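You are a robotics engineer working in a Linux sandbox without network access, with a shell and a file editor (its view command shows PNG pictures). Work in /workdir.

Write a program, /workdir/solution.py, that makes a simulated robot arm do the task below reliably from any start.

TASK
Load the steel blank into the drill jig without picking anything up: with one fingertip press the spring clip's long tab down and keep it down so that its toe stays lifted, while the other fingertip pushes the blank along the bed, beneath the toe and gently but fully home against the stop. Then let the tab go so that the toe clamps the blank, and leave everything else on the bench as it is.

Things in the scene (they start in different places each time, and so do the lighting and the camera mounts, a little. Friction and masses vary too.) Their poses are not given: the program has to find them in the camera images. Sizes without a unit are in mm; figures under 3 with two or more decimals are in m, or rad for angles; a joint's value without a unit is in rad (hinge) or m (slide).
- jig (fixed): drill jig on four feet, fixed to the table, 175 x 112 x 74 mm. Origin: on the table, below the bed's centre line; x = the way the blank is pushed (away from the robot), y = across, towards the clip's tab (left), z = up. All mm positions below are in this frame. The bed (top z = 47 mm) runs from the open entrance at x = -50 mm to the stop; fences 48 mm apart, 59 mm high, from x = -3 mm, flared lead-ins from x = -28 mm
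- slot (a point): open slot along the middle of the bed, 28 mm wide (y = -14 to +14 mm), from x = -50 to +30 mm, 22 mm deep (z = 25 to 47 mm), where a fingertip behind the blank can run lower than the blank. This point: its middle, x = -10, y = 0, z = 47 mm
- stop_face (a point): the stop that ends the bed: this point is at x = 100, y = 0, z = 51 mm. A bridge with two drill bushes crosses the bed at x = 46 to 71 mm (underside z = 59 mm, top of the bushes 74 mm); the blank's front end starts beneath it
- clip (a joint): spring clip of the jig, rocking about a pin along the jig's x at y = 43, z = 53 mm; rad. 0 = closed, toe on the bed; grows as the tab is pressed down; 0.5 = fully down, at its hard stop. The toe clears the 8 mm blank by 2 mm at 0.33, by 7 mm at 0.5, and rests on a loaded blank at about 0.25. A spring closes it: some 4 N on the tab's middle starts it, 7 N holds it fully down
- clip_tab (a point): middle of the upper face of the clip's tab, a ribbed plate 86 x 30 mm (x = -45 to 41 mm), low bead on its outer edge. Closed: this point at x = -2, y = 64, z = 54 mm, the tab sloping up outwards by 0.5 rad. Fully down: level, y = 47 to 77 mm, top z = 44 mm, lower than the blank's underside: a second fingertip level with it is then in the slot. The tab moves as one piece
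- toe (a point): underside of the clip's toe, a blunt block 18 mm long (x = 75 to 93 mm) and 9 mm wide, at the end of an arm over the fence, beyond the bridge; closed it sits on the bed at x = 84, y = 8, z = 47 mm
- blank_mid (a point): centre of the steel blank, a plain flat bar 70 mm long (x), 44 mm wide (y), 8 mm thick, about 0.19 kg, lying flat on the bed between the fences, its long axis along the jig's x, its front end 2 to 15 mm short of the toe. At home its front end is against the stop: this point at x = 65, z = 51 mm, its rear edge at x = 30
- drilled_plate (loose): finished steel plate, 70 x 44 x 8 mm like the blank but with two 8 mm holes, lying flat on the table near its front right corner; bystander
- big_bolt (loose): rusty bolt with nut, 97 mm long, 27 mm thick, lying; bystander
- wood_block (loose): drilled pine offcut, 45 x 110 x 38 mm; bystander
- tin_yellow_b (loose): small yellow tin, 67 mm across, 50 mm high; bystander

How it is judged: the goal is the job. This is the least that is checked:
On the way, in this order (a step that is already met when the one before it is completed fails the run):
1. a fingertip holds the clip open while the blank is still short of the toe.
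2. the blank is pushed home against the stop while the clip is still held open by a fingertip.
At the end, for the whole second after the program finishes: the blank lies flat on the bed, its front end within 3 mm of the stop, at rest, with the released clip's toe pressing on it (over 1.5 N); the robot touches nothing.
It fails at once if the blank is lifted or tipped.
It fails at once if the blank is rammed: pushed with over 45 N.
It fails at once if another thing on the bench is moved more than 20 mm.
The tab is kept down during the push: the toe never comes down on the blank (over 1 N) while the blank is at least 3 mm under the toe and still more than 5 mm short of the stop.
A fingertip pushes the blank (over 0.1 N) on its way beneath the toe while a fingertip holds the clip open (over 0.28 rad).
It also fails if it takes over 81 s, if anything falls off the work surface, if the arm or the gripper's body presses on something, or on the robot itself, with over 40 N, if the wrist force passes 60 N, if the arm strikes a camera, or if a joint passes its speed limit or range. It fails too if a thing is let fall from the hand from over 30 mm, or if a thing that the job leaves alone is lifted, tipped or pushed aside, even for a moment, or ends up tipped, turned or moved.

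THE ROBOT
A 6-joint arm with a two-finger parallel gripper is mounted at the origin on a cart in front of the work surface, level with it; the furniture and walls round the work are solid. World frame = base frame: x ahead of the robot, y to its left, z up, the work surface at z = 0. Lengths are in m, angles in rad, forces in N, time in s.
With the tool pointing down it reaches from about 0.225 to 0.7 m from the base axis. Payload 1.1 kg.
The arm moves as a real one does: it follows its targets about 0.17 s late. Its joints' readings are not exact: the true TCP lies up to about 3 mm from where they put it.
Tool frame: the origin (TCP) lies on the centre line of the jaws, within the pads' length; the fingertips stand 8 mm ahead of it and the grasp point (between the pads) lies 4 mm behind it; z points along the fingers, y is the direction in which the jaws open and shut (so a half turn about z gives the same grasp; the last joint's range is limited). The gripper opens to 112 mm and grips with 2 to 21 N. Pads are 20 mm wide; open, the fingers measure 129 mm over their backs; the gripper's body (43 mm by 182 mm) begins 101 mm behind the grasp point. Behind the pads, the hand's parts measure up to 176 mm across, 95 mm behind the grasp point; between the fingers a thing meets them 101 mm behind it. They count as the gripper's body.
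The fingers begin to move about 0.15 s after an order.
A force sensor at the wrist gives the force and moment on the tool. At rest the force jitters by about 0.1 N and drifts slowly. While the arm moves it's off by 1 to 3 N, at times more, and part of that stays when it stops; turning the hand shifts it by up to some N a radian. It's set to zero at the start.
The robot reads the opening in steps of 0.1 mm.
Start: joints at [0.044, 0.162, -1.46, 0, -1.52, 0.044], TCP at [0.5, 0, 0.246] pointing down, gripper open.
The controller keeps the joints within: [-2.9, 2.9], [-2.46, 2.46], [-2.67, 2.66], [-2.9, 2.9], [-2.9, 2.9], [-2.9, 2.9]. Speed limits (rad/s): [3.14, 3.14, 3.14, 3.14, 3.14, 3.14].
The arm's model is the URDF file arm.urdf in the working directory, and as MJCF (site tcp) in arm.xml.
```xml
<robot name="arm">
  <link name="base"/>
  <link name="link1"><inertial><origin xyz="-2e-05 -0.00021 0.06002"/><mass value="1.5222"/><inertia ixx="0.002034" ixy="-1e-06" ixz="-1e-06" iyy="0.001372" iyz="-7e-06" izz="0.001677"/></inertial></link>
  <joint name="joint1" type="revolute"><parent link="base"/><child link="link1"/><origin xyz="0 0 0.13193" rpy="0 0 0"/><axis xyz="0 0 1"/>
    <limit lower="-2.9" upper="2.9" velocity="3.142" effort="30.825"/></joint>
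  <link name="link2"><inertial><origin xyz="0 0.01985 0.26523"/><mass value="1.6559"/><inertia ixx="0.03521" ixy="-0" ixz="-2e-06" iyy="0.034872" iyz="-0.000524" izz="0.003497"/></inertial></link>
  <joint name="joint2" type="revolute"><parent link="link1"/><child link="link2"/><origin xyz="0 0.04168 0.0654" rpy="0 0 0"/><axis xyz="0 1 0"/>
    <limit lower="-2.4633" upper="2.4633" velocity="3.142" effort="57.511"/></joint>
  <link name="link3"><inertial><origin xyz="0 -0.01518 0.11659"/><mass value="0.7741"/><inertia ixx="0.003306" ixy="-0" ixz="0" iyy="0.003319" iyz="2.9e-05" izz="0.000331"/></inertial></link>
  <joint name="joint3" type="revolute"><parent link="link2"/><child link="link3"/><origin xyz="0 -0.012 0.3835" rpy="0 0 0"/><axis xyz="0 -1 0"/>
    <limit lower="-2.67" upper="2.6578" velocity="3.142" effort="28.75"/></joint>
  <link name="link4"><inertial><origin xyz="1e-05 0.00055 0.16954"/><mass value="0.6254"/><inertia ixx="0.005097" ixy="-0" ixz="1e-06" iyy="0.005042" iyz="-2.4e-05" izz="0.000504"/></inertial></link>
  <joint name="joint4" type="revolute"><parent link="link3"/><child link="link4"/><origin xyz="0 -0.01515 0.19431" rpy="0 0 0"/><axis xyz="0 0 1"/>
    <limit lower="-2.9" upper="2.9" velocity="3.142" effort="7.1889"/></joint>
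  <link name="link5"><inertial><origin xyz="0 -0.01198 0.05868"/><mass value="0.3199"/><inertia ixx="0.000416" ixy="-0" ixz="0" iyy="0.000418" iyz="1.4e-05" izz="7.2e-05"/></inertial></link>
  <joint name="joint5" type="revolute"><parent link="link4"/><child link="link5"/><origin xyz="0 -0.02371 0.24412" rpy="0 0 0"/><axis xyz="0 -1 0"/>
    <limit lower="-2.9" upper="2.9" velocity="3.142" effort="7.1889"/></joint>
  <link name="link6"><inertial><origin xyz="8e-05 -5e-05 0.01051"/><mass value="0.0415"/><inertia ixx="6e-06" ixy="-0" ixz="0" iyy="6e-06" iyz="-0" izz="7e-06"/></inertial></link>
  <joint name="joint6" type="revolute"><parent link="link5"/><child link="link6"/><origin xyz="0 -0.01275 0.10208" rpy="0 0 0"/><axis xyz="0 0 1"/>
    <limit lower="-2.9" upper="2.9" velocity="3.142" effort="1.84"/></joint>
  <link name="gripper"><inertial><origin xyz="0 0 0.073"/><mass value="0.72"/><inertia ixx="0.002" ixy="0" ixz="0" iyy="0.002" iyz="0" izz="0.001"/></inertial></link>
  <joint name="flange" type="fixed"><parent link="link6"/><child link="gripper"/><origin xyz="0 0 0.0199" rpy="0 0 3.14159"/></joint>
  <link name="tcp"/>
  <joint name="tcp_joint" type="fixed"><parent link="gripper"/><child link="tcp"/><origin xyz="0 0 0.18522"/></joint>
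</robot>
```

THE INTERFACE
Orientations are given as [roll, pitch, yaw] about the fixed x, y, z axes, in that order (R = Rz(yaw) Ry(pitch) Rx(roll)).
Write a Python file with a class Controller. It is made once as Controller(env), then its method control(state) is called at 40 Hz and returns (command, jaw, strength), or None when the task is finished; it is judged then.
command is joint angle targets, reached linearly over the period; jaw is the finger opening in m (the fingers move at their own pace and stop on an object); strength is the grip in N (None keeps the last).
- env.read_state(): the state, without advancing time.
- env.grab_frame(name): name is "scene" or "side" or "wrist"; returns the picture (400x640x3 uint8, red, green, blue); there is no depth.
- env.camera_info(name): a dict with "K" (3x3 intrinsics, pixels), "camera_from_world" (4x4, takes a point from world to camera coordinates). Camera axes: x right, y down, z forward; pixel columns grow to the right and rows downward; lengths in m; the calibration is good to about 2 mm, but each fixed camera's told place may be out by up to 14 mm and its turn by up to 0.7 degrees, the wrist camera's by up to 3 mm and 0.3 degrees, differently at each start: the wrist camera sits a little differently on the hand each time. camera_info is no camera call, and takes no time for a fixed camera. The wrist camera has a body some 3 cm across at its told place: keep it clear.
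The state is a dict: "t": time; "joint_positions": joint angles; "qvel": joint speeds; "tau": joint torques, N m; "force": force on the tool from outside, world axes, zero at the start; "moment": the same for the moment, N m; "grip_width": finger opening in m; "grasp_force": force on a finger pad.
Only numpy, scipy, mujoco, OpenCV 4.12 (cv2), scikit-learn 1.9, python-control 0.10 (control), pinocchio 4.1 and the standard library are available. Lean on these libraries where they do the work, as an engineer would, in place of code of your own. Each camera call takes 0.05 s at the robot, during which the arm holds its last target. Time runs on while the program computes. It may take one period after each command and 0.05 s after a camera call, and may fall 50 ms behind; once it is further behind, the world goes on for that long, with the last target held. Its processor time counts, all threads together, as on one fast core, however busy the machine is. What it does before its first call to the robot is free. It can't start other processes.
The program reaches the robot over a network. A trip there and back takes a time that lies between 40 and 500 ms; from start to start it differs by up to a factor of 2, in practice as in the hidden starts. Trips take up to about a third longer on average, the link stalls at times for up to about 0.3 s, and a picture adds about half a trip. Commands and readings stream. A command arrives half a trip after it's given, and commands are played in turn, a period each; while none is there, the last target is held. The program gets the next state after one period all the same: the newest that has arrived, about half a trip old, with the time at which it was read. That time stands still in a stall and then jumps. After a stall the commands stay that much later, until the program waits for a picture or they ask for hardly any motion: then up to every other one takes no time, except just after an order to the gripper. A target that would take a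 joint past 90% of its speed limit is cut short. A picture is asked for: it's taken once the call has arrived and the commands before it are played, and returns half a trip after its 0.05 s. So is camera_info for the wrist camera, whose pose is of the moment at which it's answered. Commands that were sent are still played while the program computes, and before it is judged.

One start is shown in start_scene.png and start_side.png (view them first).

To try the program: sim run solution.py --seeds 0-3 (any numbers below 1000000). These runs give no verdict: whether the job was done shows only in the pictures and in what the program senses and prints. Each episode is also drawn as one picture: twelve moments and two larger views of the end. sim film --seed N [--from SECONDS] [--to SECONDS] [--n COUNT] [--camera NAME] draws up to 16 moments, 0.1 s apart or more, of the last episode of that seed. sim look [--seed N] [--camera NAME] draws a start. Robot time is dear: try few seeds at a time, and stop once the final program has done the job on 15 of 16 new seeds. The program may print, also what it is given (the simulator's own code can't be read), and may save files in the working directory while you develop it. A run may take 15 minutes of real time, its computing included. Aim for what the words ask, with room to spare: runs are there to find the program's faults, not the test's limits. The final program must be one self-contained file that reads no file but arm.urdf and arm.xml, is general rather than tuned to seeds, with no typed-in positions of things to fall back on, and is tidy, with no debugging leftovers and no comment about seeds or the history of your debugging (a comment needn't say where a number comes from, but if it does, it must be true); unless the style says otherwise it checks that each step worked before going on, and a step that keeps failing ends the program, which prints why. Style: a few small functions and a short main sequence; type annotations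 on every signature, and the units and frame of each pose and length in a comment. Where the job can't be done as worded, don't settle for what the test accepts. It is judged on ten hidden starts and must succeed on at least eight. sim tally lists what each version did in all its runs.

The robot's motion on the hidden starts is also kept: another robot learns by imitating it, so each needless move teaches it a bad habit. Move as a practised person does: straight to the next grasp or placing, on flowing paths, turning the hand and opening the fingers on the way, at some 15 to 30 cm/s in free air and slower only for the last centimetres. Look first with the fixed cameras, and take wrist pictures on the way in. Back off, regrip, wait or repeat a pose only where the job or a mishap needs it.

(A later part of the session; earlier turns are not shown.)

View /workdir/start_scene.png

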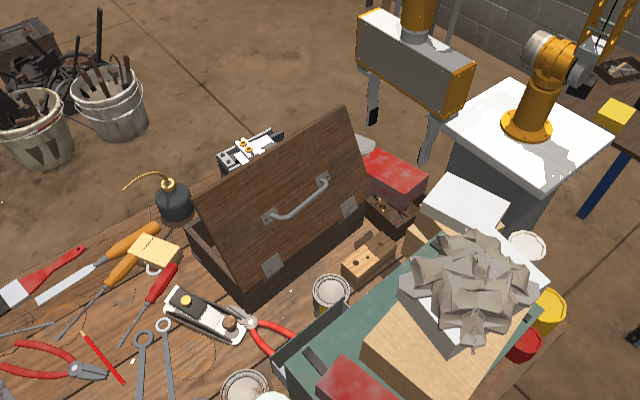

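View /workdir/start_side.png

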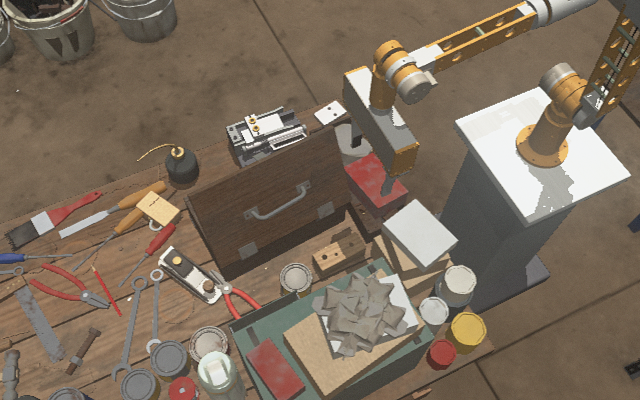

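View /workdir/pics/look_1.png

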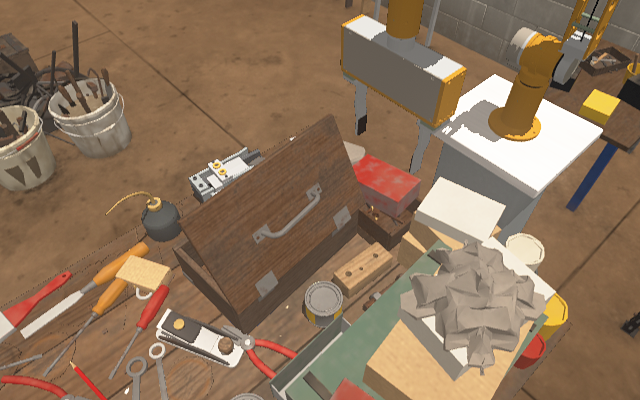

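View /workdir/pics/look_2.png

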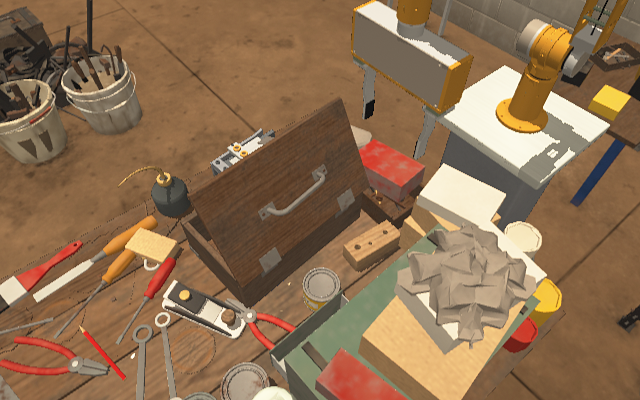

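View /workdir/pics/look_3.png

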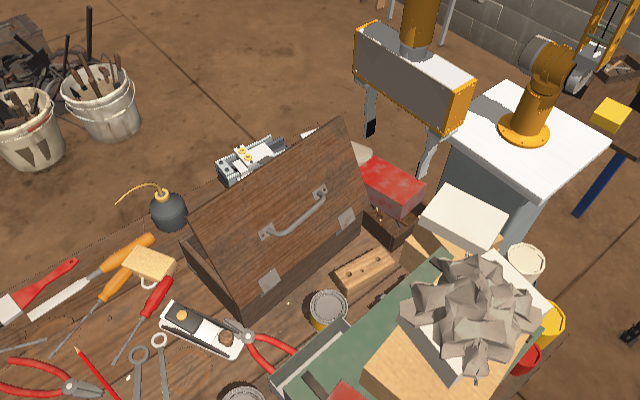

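```bash
cd /workdir; mkdir -p dev; cat > dev/probe0.py <<'E'
import numpy as np, cv2, pickle, time, glob
class Controller:
    def __init__(s, env):
        s.env=env
    def control(s, st):
        d={}
        for n in ['scene','side','wrist']:
            d[n]=(s.env.grab_frame(n), s.env.camera_info(n))
            print(n, s.env.read_state()['t'], d[n][1])
        d['st']=s.env.read_state(); print(d['st'])
        k=len(glob.glob('/workdir/dev/p0_*.pkl'))
        pickle.dump(d,open(f'/workdir/dev/p0_{k}.pkl','wb'))
        return None
E
sim run dev/probe0.py --seeds 0-0; ls dev pics; for s in 1 2 3 4 5 6 7 8; do sim look --seed $s --camera side; done;  sim look --seed 1 --camera wrist
```

```text
seed 0: ran (3.83 s)
  peaks (forces smoothed over 0.04 s; joint_speed as a share of its limit): {'wrist_N': 0.0, 'joint_speed': 0.0}
  printed:
    scene 0.4917 {'K': array([[447.56324534,   0.        , 317.53974935],
           [  0.        , 447.56324534, 199.94865298],
           [  0.        ,   0.        ,   1.        ]]), 'camera_from_world': array([[-0.74594081,  0.6659914 , -0.00526921,  0.48135333],
           [ 0.51719677,  0.57426309, -0.63460964, -0.18081203],
           [-0.41961865, -0.47610645, -0.77281488,  1.13076525],
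           [ 0.        ,  0.        ,  0.        ,  1.        ]])}
    side 1.1417 {'K': array([[601.76974019,   0.        , 315.8653135 ],
           [  0.        , 601.76974019, 196.40233081],
           [  0.        ,   0.        ,   1.        ]]), 'camera_from_world': array([[-0.89289148,  0.45026875,  0.00169164,  0.54816248],
           [ 0.38194552,  0.75938416, -0.52673837, -0.10257438],
           [-0.23845843, -0.46967409, -0.85002578,  1.45481798],
           [ 0.        ,  0.        ,  0.        ,  1.        ]])}
    wrist 2.2833 {'K': array([[386.34834893,   0.        , 318.96182263],
           [  0.        , 386.34834893, 200.77814787],
           [  0.        ,   0.        ,   1.        ]]), 'camera_from_world': array([[-1.78325062e-04, -9.99998409e-01, -1.77496025e-03,
            -1.39477832e-02],
           [-9.72594954e-01, -2.39251071e-04,  2.32505909e-01,
             4.57599914e-01],
           [-2.32505963e-01,  1.76777902e-03, -9.72593364e-01,
             5.29879493e-01],
           [ 0.00000000e+00,  0.00000000e+00,  0.00000000e+00,
             1.00000000e+00]])}
    {'t': 2.2833, 'joint_positions': array([ 0.04365201,  0.1647428 , -1.45990274,  0.00292017, -1.51721791,
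            0.04374375]), 'qvel': array([ 0.00019481,  0.00070534,  0.00125483, -0.00156699, -0.00036919,
            0.00085528]), 'tau': array([ 2.08924459e-02, -9.88504543e+00,  9.01775600e+00, -4.69014145e-01,
           -4.38767794e-02, -6.74064807e-03]), 'force': array([-0.06957895, -0.20843872, -0.0593985 ]), 'moment': array([-0.00064276,  0.00435605, -0.01084344]), 'grasp_force': 0.0, 'grip_width': 0.111592}
1 run
dev:
p0_0.pkl
probe0.py

pics:
look_1.png
look_2.png
look_3.png
look_4.png
picture: /workdir/pics/look_5.png
picture: /workdir/pics/look_6.png
picture: /workdir/pics/look_7.png
picture: /workdir/pics/look_8.png
picture: /workdir/pics/look_9.png
picture: /workdir/pics/look_10.png
picture: /workdir/pics/look_11.png
picture: /workdir/pics/look_12.png
picture: /workdir/pics/look_13.png
```

```bash
cd /workdir; python -c "
import cv2,numpy as np
ims=[cv2.imread(f'pics/look_{i}.png')[60:220,180:400] for i in range(5,13)]
ims=[cv2.resize(i,None,fx=2.2,fy=2.2,interpolation=cv2.INTER_CUBIC) for i in ims]
cv2.imwrite('dev/m.png',np.vstack([np.hstack(ims[:4]),np.hstack(ims[4:])]))
"
```

View /workdir/dev/m.png

View /workdir/pics/look_13.png

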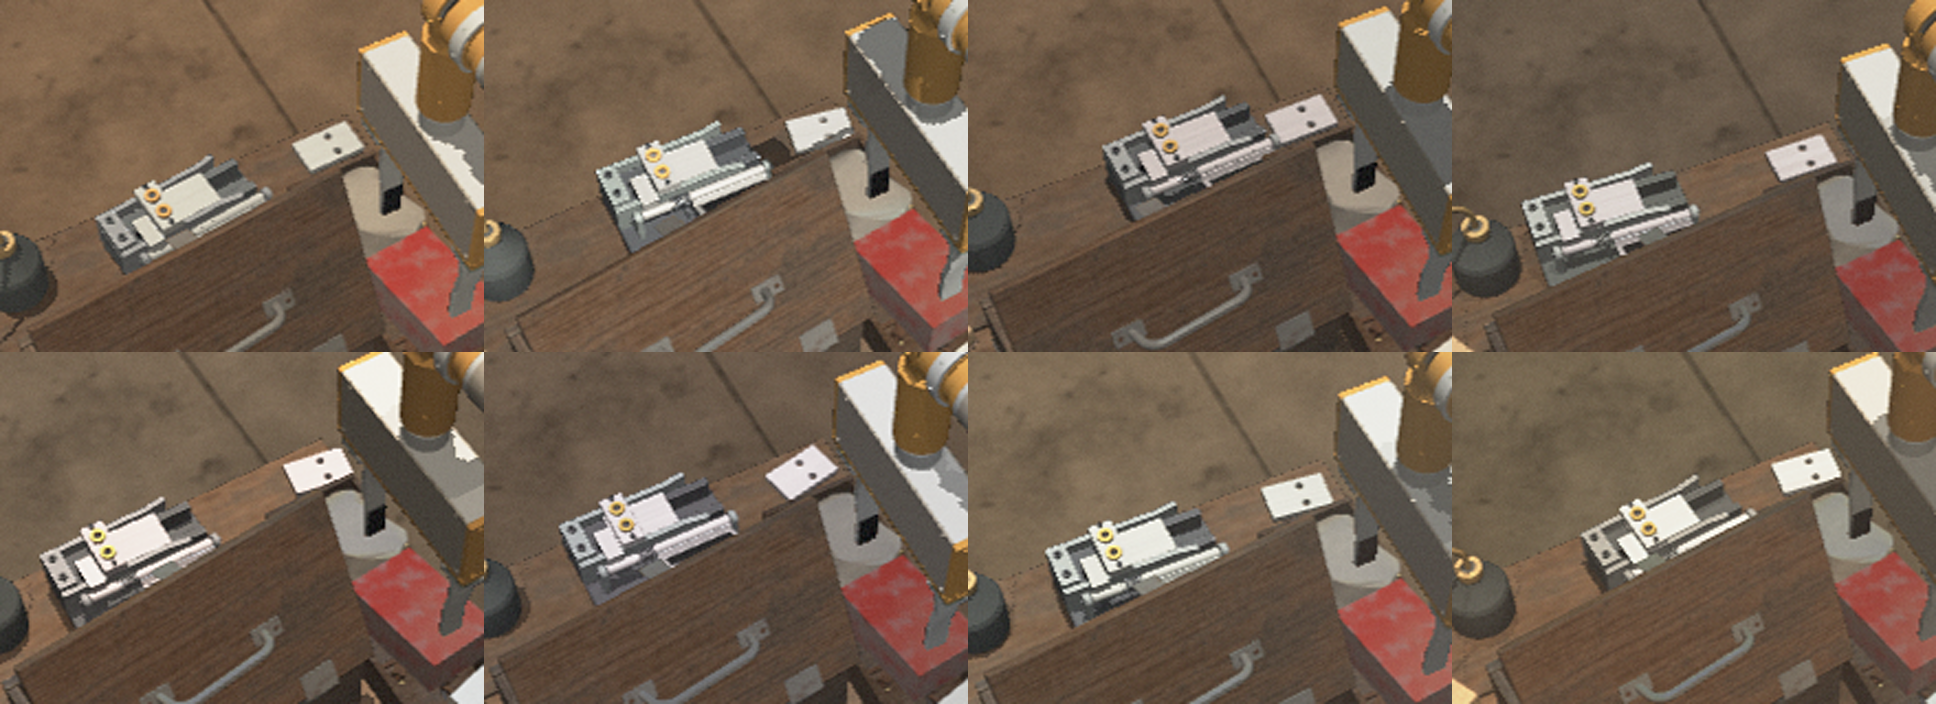

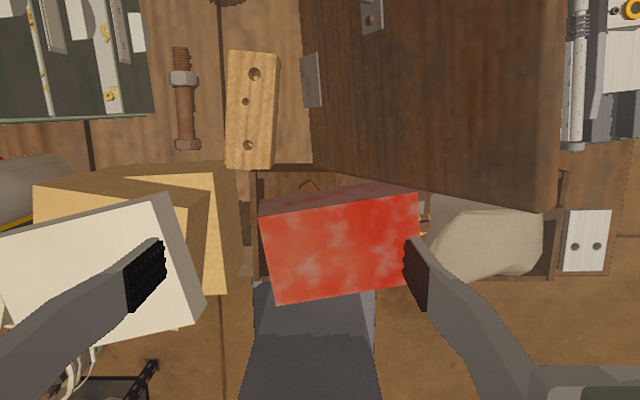

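```bash
cd /workdir; cat > dev/a.py <<'E'
import pickle,cv2,numpy as np
d=pickle.load(open('dev/p0_0.pkl','rb'))
for n in ['scene','side','wrist']:
    cv2.imwrite(f'dev/{n}0.png',cv2.resize(d[n][0][...,::-1],None,fx=2.5,fy=2.5,interpolation=cv2.INTER_CUBIC))
    T=np.linalg.inv(d[n][1]['camera_from_world']);print(n,T[:3,3])
E
python dev/a.py
```

View /workdir/dev/side0.png

View /workdir/dev/wrist0.png

View /workdir/dev/scene0.png

```text
scene [0.92706668 0.32162111 0.7616635 ]
side [0.87554105 0.51436323 1.18167564]
wrist [ 0.56825702 -0.01477499  0.40893784]
```

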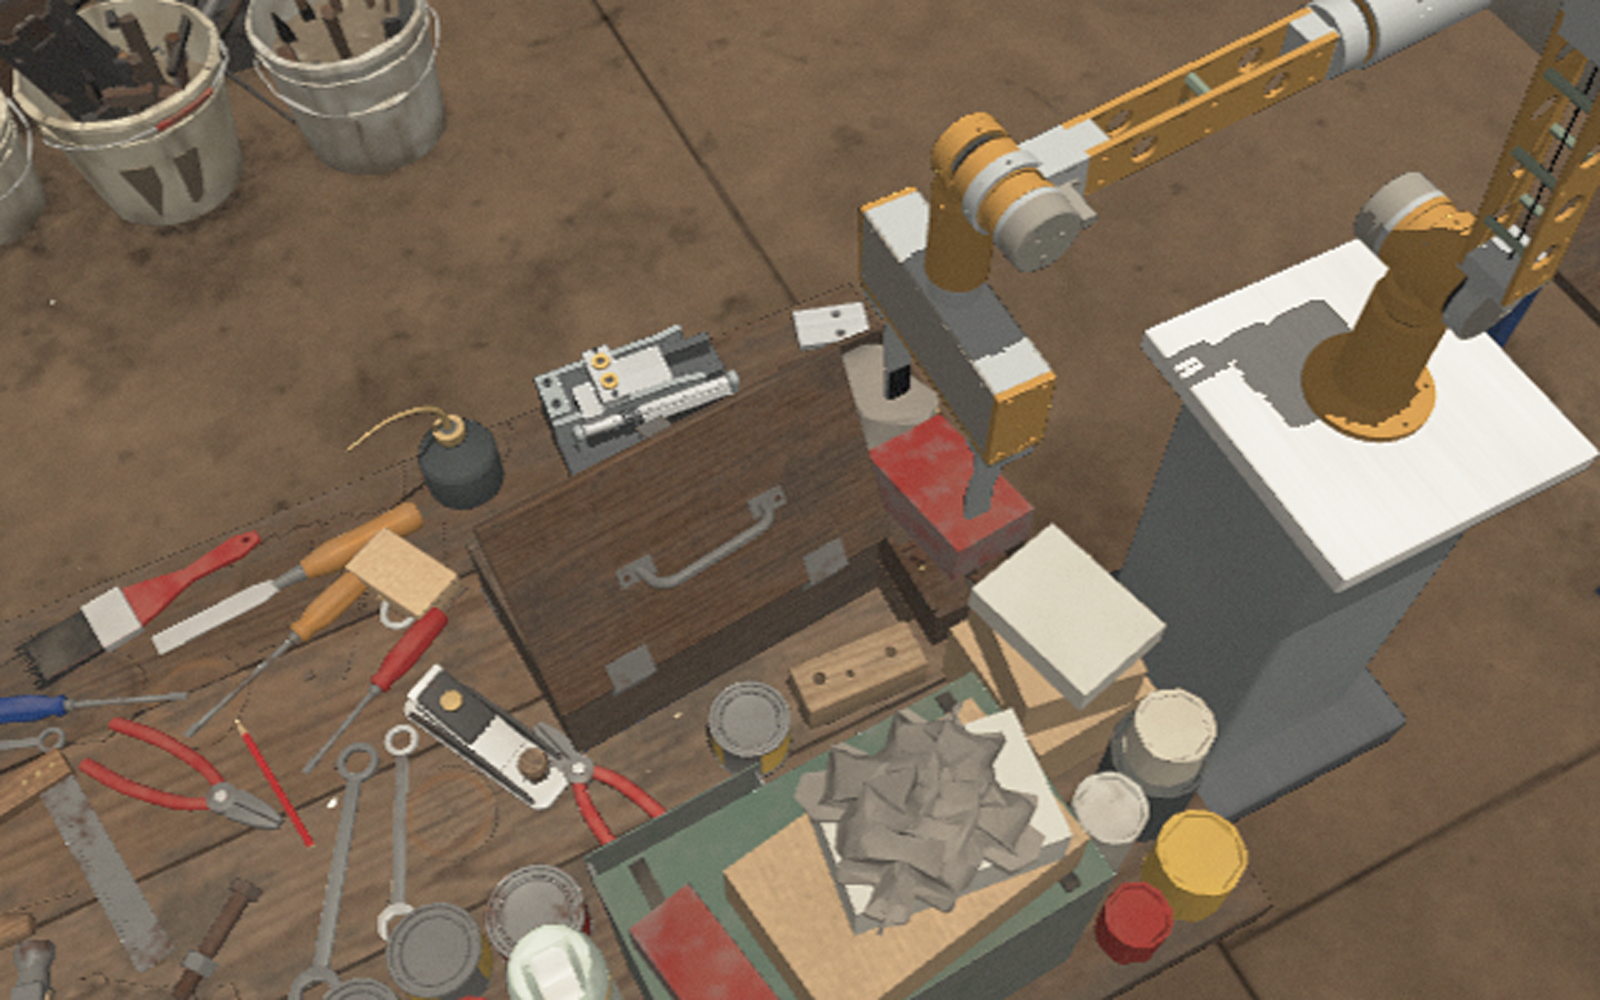

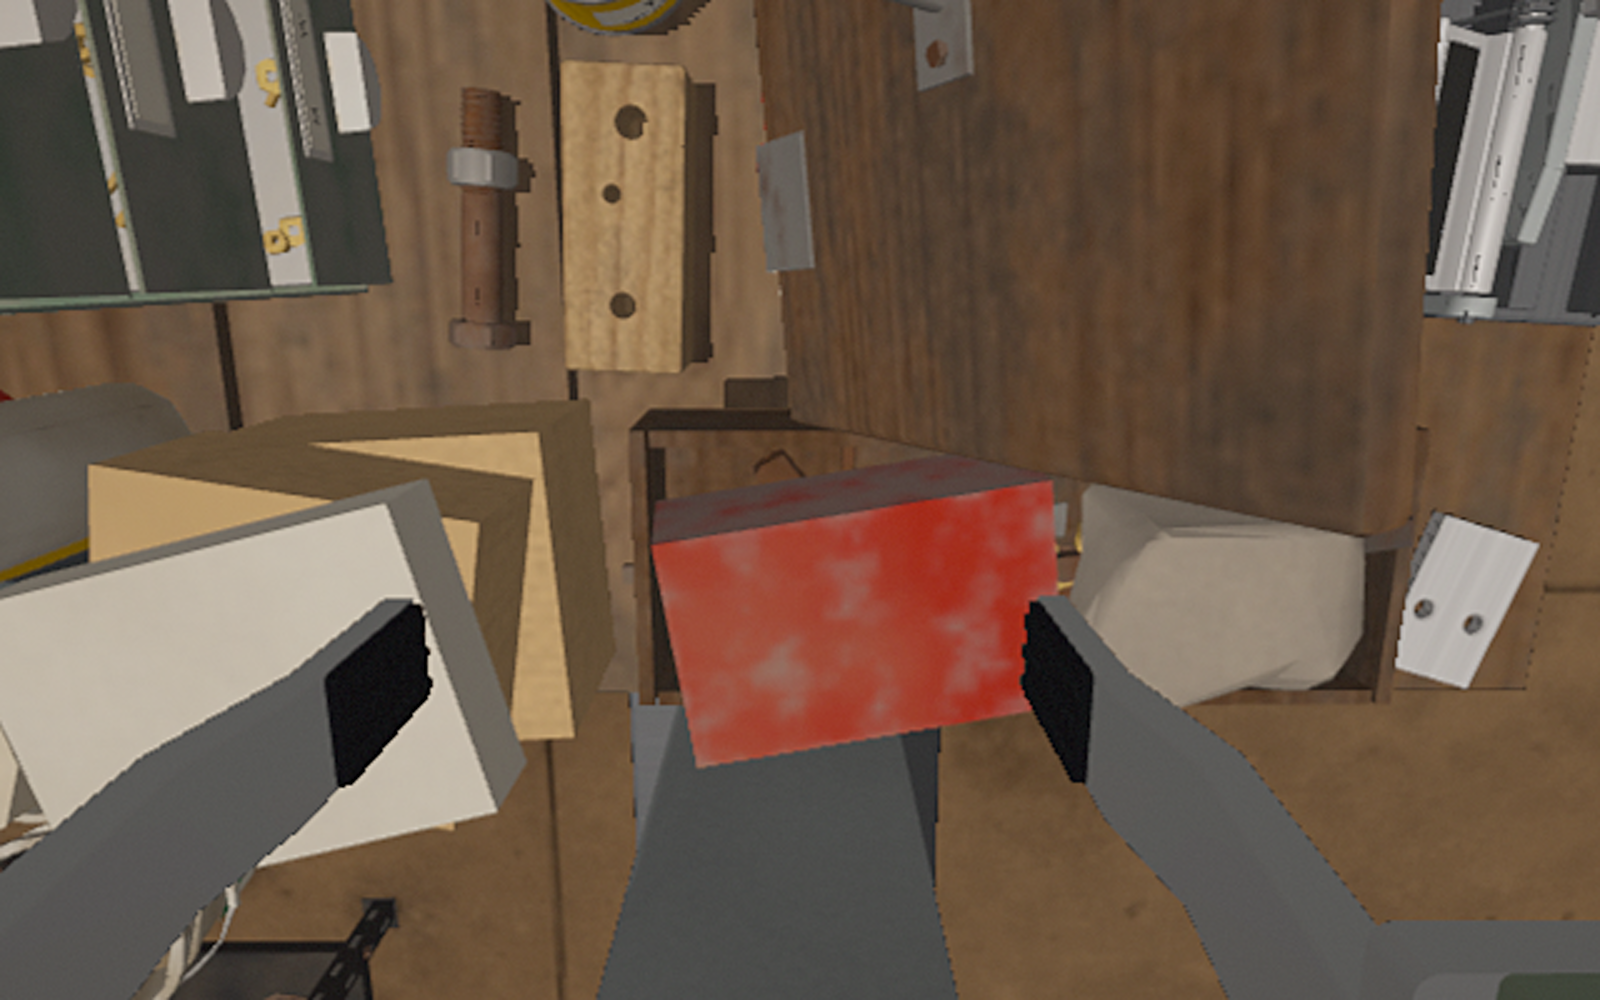

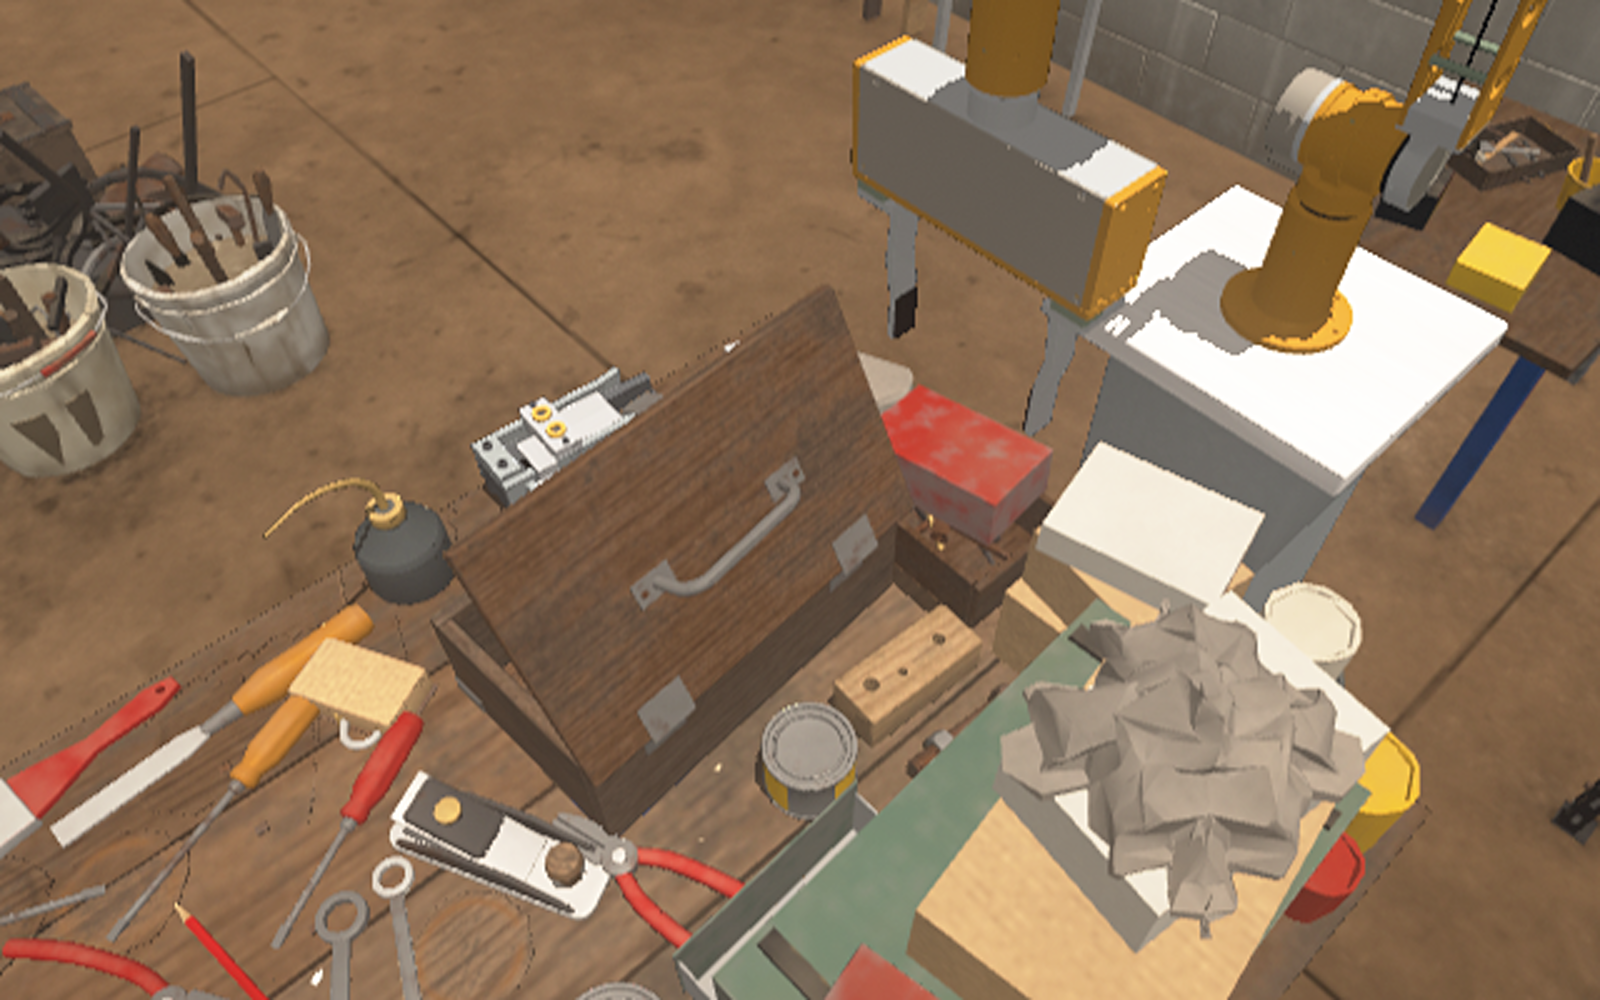

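```bash
cd /workdir; cat > dev/a.py <<'E'
import pickle,cv2,numpy as np
np.set_printoptions(precision=4,suppress=True)
d=pickle.load(open('dev/p0_0.pkl','rb'))
def ray(n,p):
    T=np.linalg.inv(d[n][1]['camera_from_world']);v=T[:3,:3]@np.linalg.inv(d[n][1]['K'])@np.array([(p[0]+.5)/2.5-.5,(p[1]+.5)/2.5-.5,1]);return T[:3,3],v/np.linalg.norm(v)
def tri(**k):
    A=0;b=0
    for n,p in k.items():
        o,v=ray(n,p);M=np.eye(3)-np.outer(v,v);A=A+M;b=b+M@o
    return np.linalg.solve(A,b)
def pl(n,p,z):
    o,v=ray(n,p);return o+v*(z-o[2])/v[2]
print('lid near',tri(scene=(828,285),side=(838,345),wrist=(1385,530)))
print('lid far',tri(scene=(447,548),side=(474,524)))
print('hinge near',tri(scene=(905,490),wrist=(792,412)))
for n,ps in dict(side=[(600,361),(609,380)],scene=[(542,412),(557,429)]).items():
    for p in ps: print(n,pl(n,p,.074))
print(pl('side',(460,440),.06), pl('side',(830,325),.008))
E
python dev/a.py
```

```text
lid near [ 0.5374 -0.0828  0.2932]
lid far [ 0.8364 -0.0262  0.3365]
hinge near [ 0.5302 -0.0116  0.1484]
side [ 0.6571 -0.3017  0.074 ]
side [ 0.6582 -0.2782  0.074 ]
scene [ 0.6485 -0.3189  0.074 ]
scene [ 0.6502 -0.2938  0.074 ]
[ 0.8007 -0.2871  0.06  ] [ 0.4244 -0.2892  0.008 ]
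```

```bash
cd /workdir; cat >> dev/a.py <<'E'
print()
for k in [dict(scene=(828,285),wrist=(1385,530)),dict(side=(838,345),wrist=(1385,530)),dict(scene=(850,545),wrist=(785,200)),dict(side=(825,562),wrist=(785,200)),dict(side=(890,652),wrist=(622,305)),dict(scene=(938,638),wrist=(622,305))]:
    P=tri(**k);print(P,[np.linalg.norm(np.cross(P-ray(n,p)[0],ray(n,p)[1])) for n,p in k.items()])
E
python dev/a.py
```

```text
lid near [ 0.5374 -0.0828  0.2932]
lid far [ 0.8364 -0.0262  0.3365]
hinge near [ 0.5302 -0.0116  0.1484]
side [ 0.6571 -0.3017  0.074 ]
side [ 0.6582 -0.2782  0.074 ]
scene [ 0.6485 -0.3189  0.074 ]
scene [ 0.6502 -0.2938  0.074 ]
[ 0.8007 -0.2871  0.06  ] [ 0.4244 -0.2892  0.008 ]

[ 0.537  -0.0871  0.293 ] [np.float64(0.0003076912135891804), np.float64(0.00030769121358922147)]
[ 0.5324 -0.0903  0.2788] [np.float64(0.005267279973195044), np.float64(0.00526727997319508)]
[ 0.5861 -0.0095  0.1354] [np.float64(0.0016877509599915836), np.float64(0.001687750959991535)]
[ 0.5846 -0.0074  0.1113] [np.float64(0.005164876070972564), np.float64(0.005164876070972638)]
[0.5521 0.0557 0.0277] [np.float64(0.003987892019383513), np.float64(0.003987892019383306)]
[0.5537 0.0523 0.052 ] [np.float64(0.0038683532442640224), np.float64(0.003868353244264187)]
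```

```bash
cd /workdir; cat > dev/common.py <<'E'
import numpy as np, mujoco
from scipy.spatial.transform import Rotation as Rot
M=mujoco.MjModel.from_xml_path('/workdir/arm.xml');D=mujoco.MjData(M)
def fk(q):
    D.qpos[:]=q;mujoco.mj_kinematics(M,D);T=np.eye(4);T[:3,:3]=D.site_xmat[0].reshape(3,3);T[:3,3]=D.site_xpos[0];return T
def ik(p,R,q):
    q=q.copy();J=np.zeros((6,6))
    for _ in range(30):
        T=fk(q);e=np.r_[p-T[:3,3],Rot.from_matrix(R@T[:3,:3].T).as_rotvec()]
        if abs(e).max()<1e-6:break
        mujoco.mj_comPos(M,D);mujoco.mj_jacSite(M,D,J[:3],J[3:],0);q+=np.linalg.solve(J,e)
    return q
E
cat > dev/probe1.py <<'E'
import numpy as np, cv2, pickle, glob
exec(open('/workdir/dev/common.py').read())
class Controller:
    def __init__(s, env):
        s.env=env; s.g=s.main()
    def control(s, st):
        s.st=st
        return next(s.g,None)
    def move(s,p,jaw=.112,v=.15):
        p=np.array(p);p0=fk(s.q)[:3,3];n=int(max(.5,np.linalg.norm(p-p0)/v*1.3)*40)
        for i in range(1,n+1):
            u=i/n;u=u*u*(3-2*u);s.q=ik(p0+(p-p0)*u,s.R,s.q);yield s.q,jaw,None
        for i in range(20): yield s.q,jaw,None
    def snap(s,n):
        im=s.env.grab_frame(n);ci=s.env.camera_info(n);st=s.env.read_state()
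        s.d.append((n,im,ci,st,s.q.copy()));print(n,st['t'],fk(st['joint_positions'])[:3,3]-fk(s.q)[:3,3],st['force'])
    def main(s):
        s.q=s.st['joint_positions'].copy();s.d=[];print(fk(s.q))
        s.R=np.round(fk(s.q)[:3,:3])
        s.snap('side');s.snap('scene');s.snap('wrist')
        for p,j in [((.47,-.15,.30),.112),((.48,-.28,.28),.112),((.58,-.28,.26),.112),((.60,-.33,.18),.112),((.62,-.28,.16),.05),((.56,-.28,.13),.05)]:
            yield from s.move(p,j); s.snap('wrist')
        s.snap('side');s.snap('scene')
        k=len(glob.glob('/workdir/dev/p1_*.pkl'))
        pickle.dump(s.d,open(f'/workdir/dev/p1_{k}.pkl','wb'))
E
sim run dev/probe1.py --seeds 0-0; python -c "
import pickle,cv2,numpy as np
d=pickle.load(open('dev/p1_0.pkl','rb'))
ims=[x[1][...,::-1] for x in d[3:]]
cv2.imwrite('dev/m.png',np.vstack([np.hstack(ims[i:i+2]) for i in range(0,8,2)]))
for i in (7,8): cv2.imwrite(f'dev/w{i}.png',cv2.resize(d[i][1][...,::-1],None,fx=2.5,fy=2.5,interpolation=cv2.INTER_CUBIC))
"
```

View /workdir/dev/m.png

View /workdir/dev/w7.png

```text
seed 0: ran (20.21 s)
  peaks (forces smoothed over 0.04 s; joint_speed as a share of its limit): {'wrist_N': 1.31, 'joint_speed': 0.21}
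  printed:
    [[ 9.99999873e-01 -2.40990512e-04 -4.41636367e-04  5.01023631e-01]
     [-2.39711392e-04 -9.99995783e-01  2.89408659e-03  8.21675822e-04]
     [-4.42331953e-04 -2.89398036e-03 -9.99995715e-01  2.44714358e-01]
     [ 0.00000000e+00  0.00000000e+00  0.00000000e+00  1.00000000e+00]]
    side 0.4917 [1.87612141e-05 1.72793804e-06 2.67538676e-05] [-0.07238511  0.06831965 -0.11637878]
    scene 1.1417 [1.33878624e-05 7.51006077e-06 2.22807157e-05] [ 0.03797246 -0.06347482 -0.09100537]
    wrist 2.2833 [1.64948638e-05 9.51930557e-06 2.05703672e-05] [-0.06957895 -0.20843872 -0.0593985 ]
    wrist 5.275 [ 5.35645664e-06 -8.83240684e-06 -2.55925997e-05] [-0.3091732   0.00805773 -0.19358233]
    wrist 8.0167 [6.91072261e-05 1.07675273e-04 9.19080722e-06] [0.13358449 0.20086974 0.02474494]
    wrist 10.4917 [-1.45079390e-05 -3.94580436e-05  5.13631341e-07] [-0.21910109 -0.19419357 -0.05588845]
    wrist 12.875 [1.42731307e-04 5.07141624e-05 9.35321665e-06] [-0.20475882  0.42874177  0.04414507]
    wrist 15.0333 [-8.63820250e-05 -2.17582752e-04  7.23310551e-05] [-0.03059416 -0.14684057 -0.07680185]
    wrist 17.3 [ 3.33094215e-04  6.85326966e-04 -8.13395350e-07] [-0.23517137 -0.04115251 -0.1936115 ]
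    side 17.975 [-2.77646912e-05 -4.84010726e-05 -7.03072960e-07] [-0.37779027  0.11932148 -0.23205901]
    scene 18.7 [-2.67333651e-05 -6.79903324e-05  4.24893328e-06] [-0.08674463 -0.09917613 -0.39277558]
seed 0 drawn, picture: /workdir/pics/film_2_0.png
1 run
```

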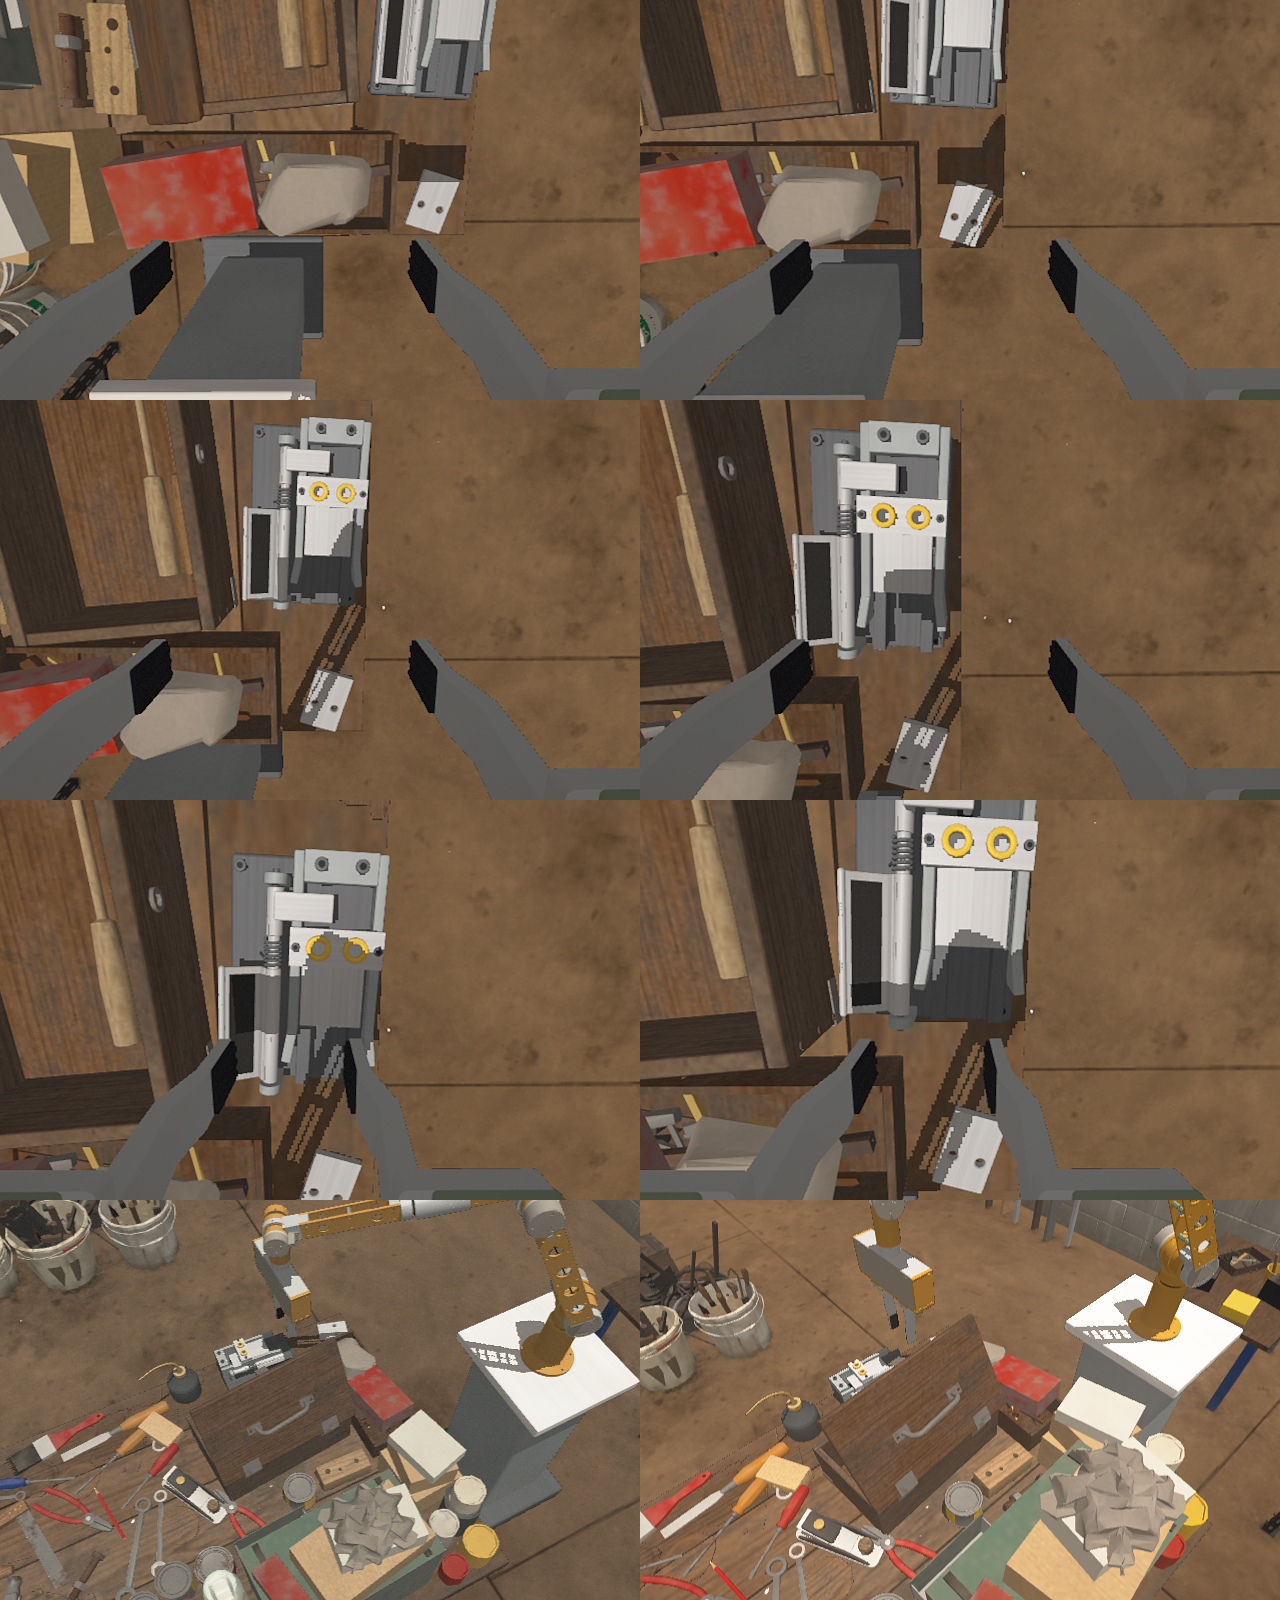

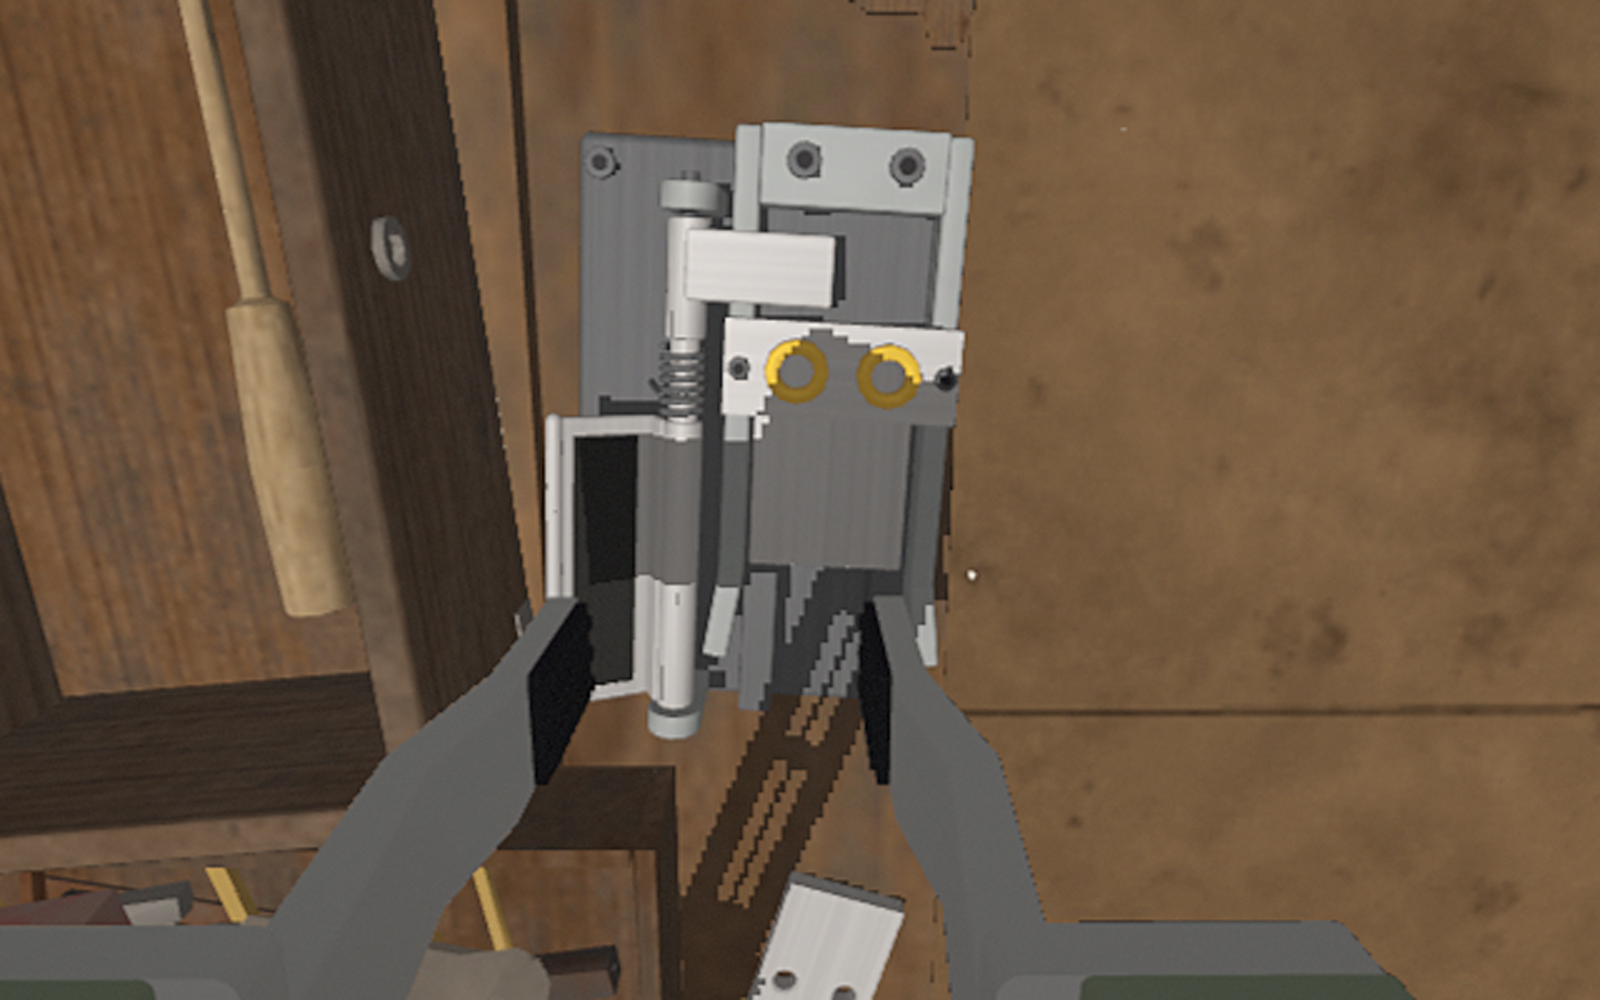

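```bash
cd /workdir; cat > dev/b.py <<'E'
import pickle,cv2,numpy as np
from common import *
from scipy.optimize import least_squares
np.set_printoptions(precision=4,suppress=True)
d=pickle.load(open('dev/p1_0.pkl','rb'))
def ray(i,p):
    T=np.linalg.inv(d[i][2]['camera_from_world']);v=T[:3,:3]@np.linalg.inv(d[i][2]['K'])@np.array([p[0],p[1],1]);return T[:3,3],v/np.linalg.norm(v)
def tri(k):
    A=0;b=0
    for n,p in k.items():
        o,v=ray(n,p);M=np.eye(3)-np.outer(v,v);A=A+M;b=b+M@o
    P=np.linalg.solve(A,b)
    return P,np.array([np.linalg.norm(np.cross(P-ray(n,p)[0],ray(n,p)[1])) for n,p in k.items()])
for i in range(2,9):
    print(np.linalg.inv(fk(d[i][3]['joint_positions']))@np.linalg.inv(d[i][2]['camera_from_world'])[:,3])
L={};Rr={}
for i in range(5,9):
    h=cv2.cvtColor(d[i][1],cv2.COLOR_RGB2HSV);m=cv2.inRange(h,(17,150,70),(32,255,255))
    cs=[c for c in cv2.findContours(m,cv2.RETR_EXTERNAL,cv2.CHAIN_APPROX_NONE)[0] if len(c)>40]
    es=sorted(cv2.fitEllipse(c) for c in cs); es=[e for e in es if e[1][1]/e[1][0]<1.3];print(es)
    L[i],Rr[i]=es[0][0],es[1][0]
a,b=tri(L),tri(Rr);print(a,b,np.linalg.norm(a[0]-b[0]))
print('wall corner',tri({3:(345,100),4:(845-640,113),5:(212,645-400)}), tri({5:(200,626-400),7:(153,1095-800),8:(680-640,1063-800)}))
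print('staple',tri({5:(200,53),6:(86,67),7:(156,99)}))
yv=a[0]-b[0];yaw=np.arctan2(-yv[0],yv[1]);print(yaw)
Rj=Rot.from_euler('z',yaw).as_matrix();o=(a[0]+b[0])/2-Rj@[.0585,0,.074];print(o)
def rect(i,z,s=4):
    xs=np.arange(135,-70,-1/s)/1e3;ys=np.arange(110,-45,-1/s)/1e3
    X,Y=np.meshgrid(xs,ys,indexing='ij');P=np.stack([X,Y,X*0+z],-1)@Rj.T+o
    C=d[i][2]['camera_from_world'];p=(P@C[:3,:3].T+C[:3,3])@d[i][2]['K'].T;p=(p[...,:2]/p[...,2:]).astype('f4')
    im=cv2.remap(d[i][1],p[...,0],p[...,1],cv2.INTER_CUBIC)[...,::-1].copy()
    for x in range(-60,131,10):
        r=int((135-x)*s);cv2.line(im,(0,r),(12,r),(0,255,0));cv2.putText(im,str(x),(14,r+4),0,.4,(0,255,0))
    for y in range(-40,101,10):
        r=int((110-y)*s);cv2.line(im,(r,0),(r,12),(0,255,0));cv2.putText(im,str(y),(r-8,24),0,.4,(0,255,0))
    return im
cv2.imwrite('dev/m.png',np.hstack([rect(i,.059) for i in (6,7,8)]))
E
PYTHONPATH=dev python dev/b.py
```

View /workdir/dev/m.png

```text
Traceback (most recent call last):
  File "/workdir/dev/b.py", line 1, in <module>
    import pickle,cv2,numpy as np
ModuleNotFoundError: No module named 'cv2'
```

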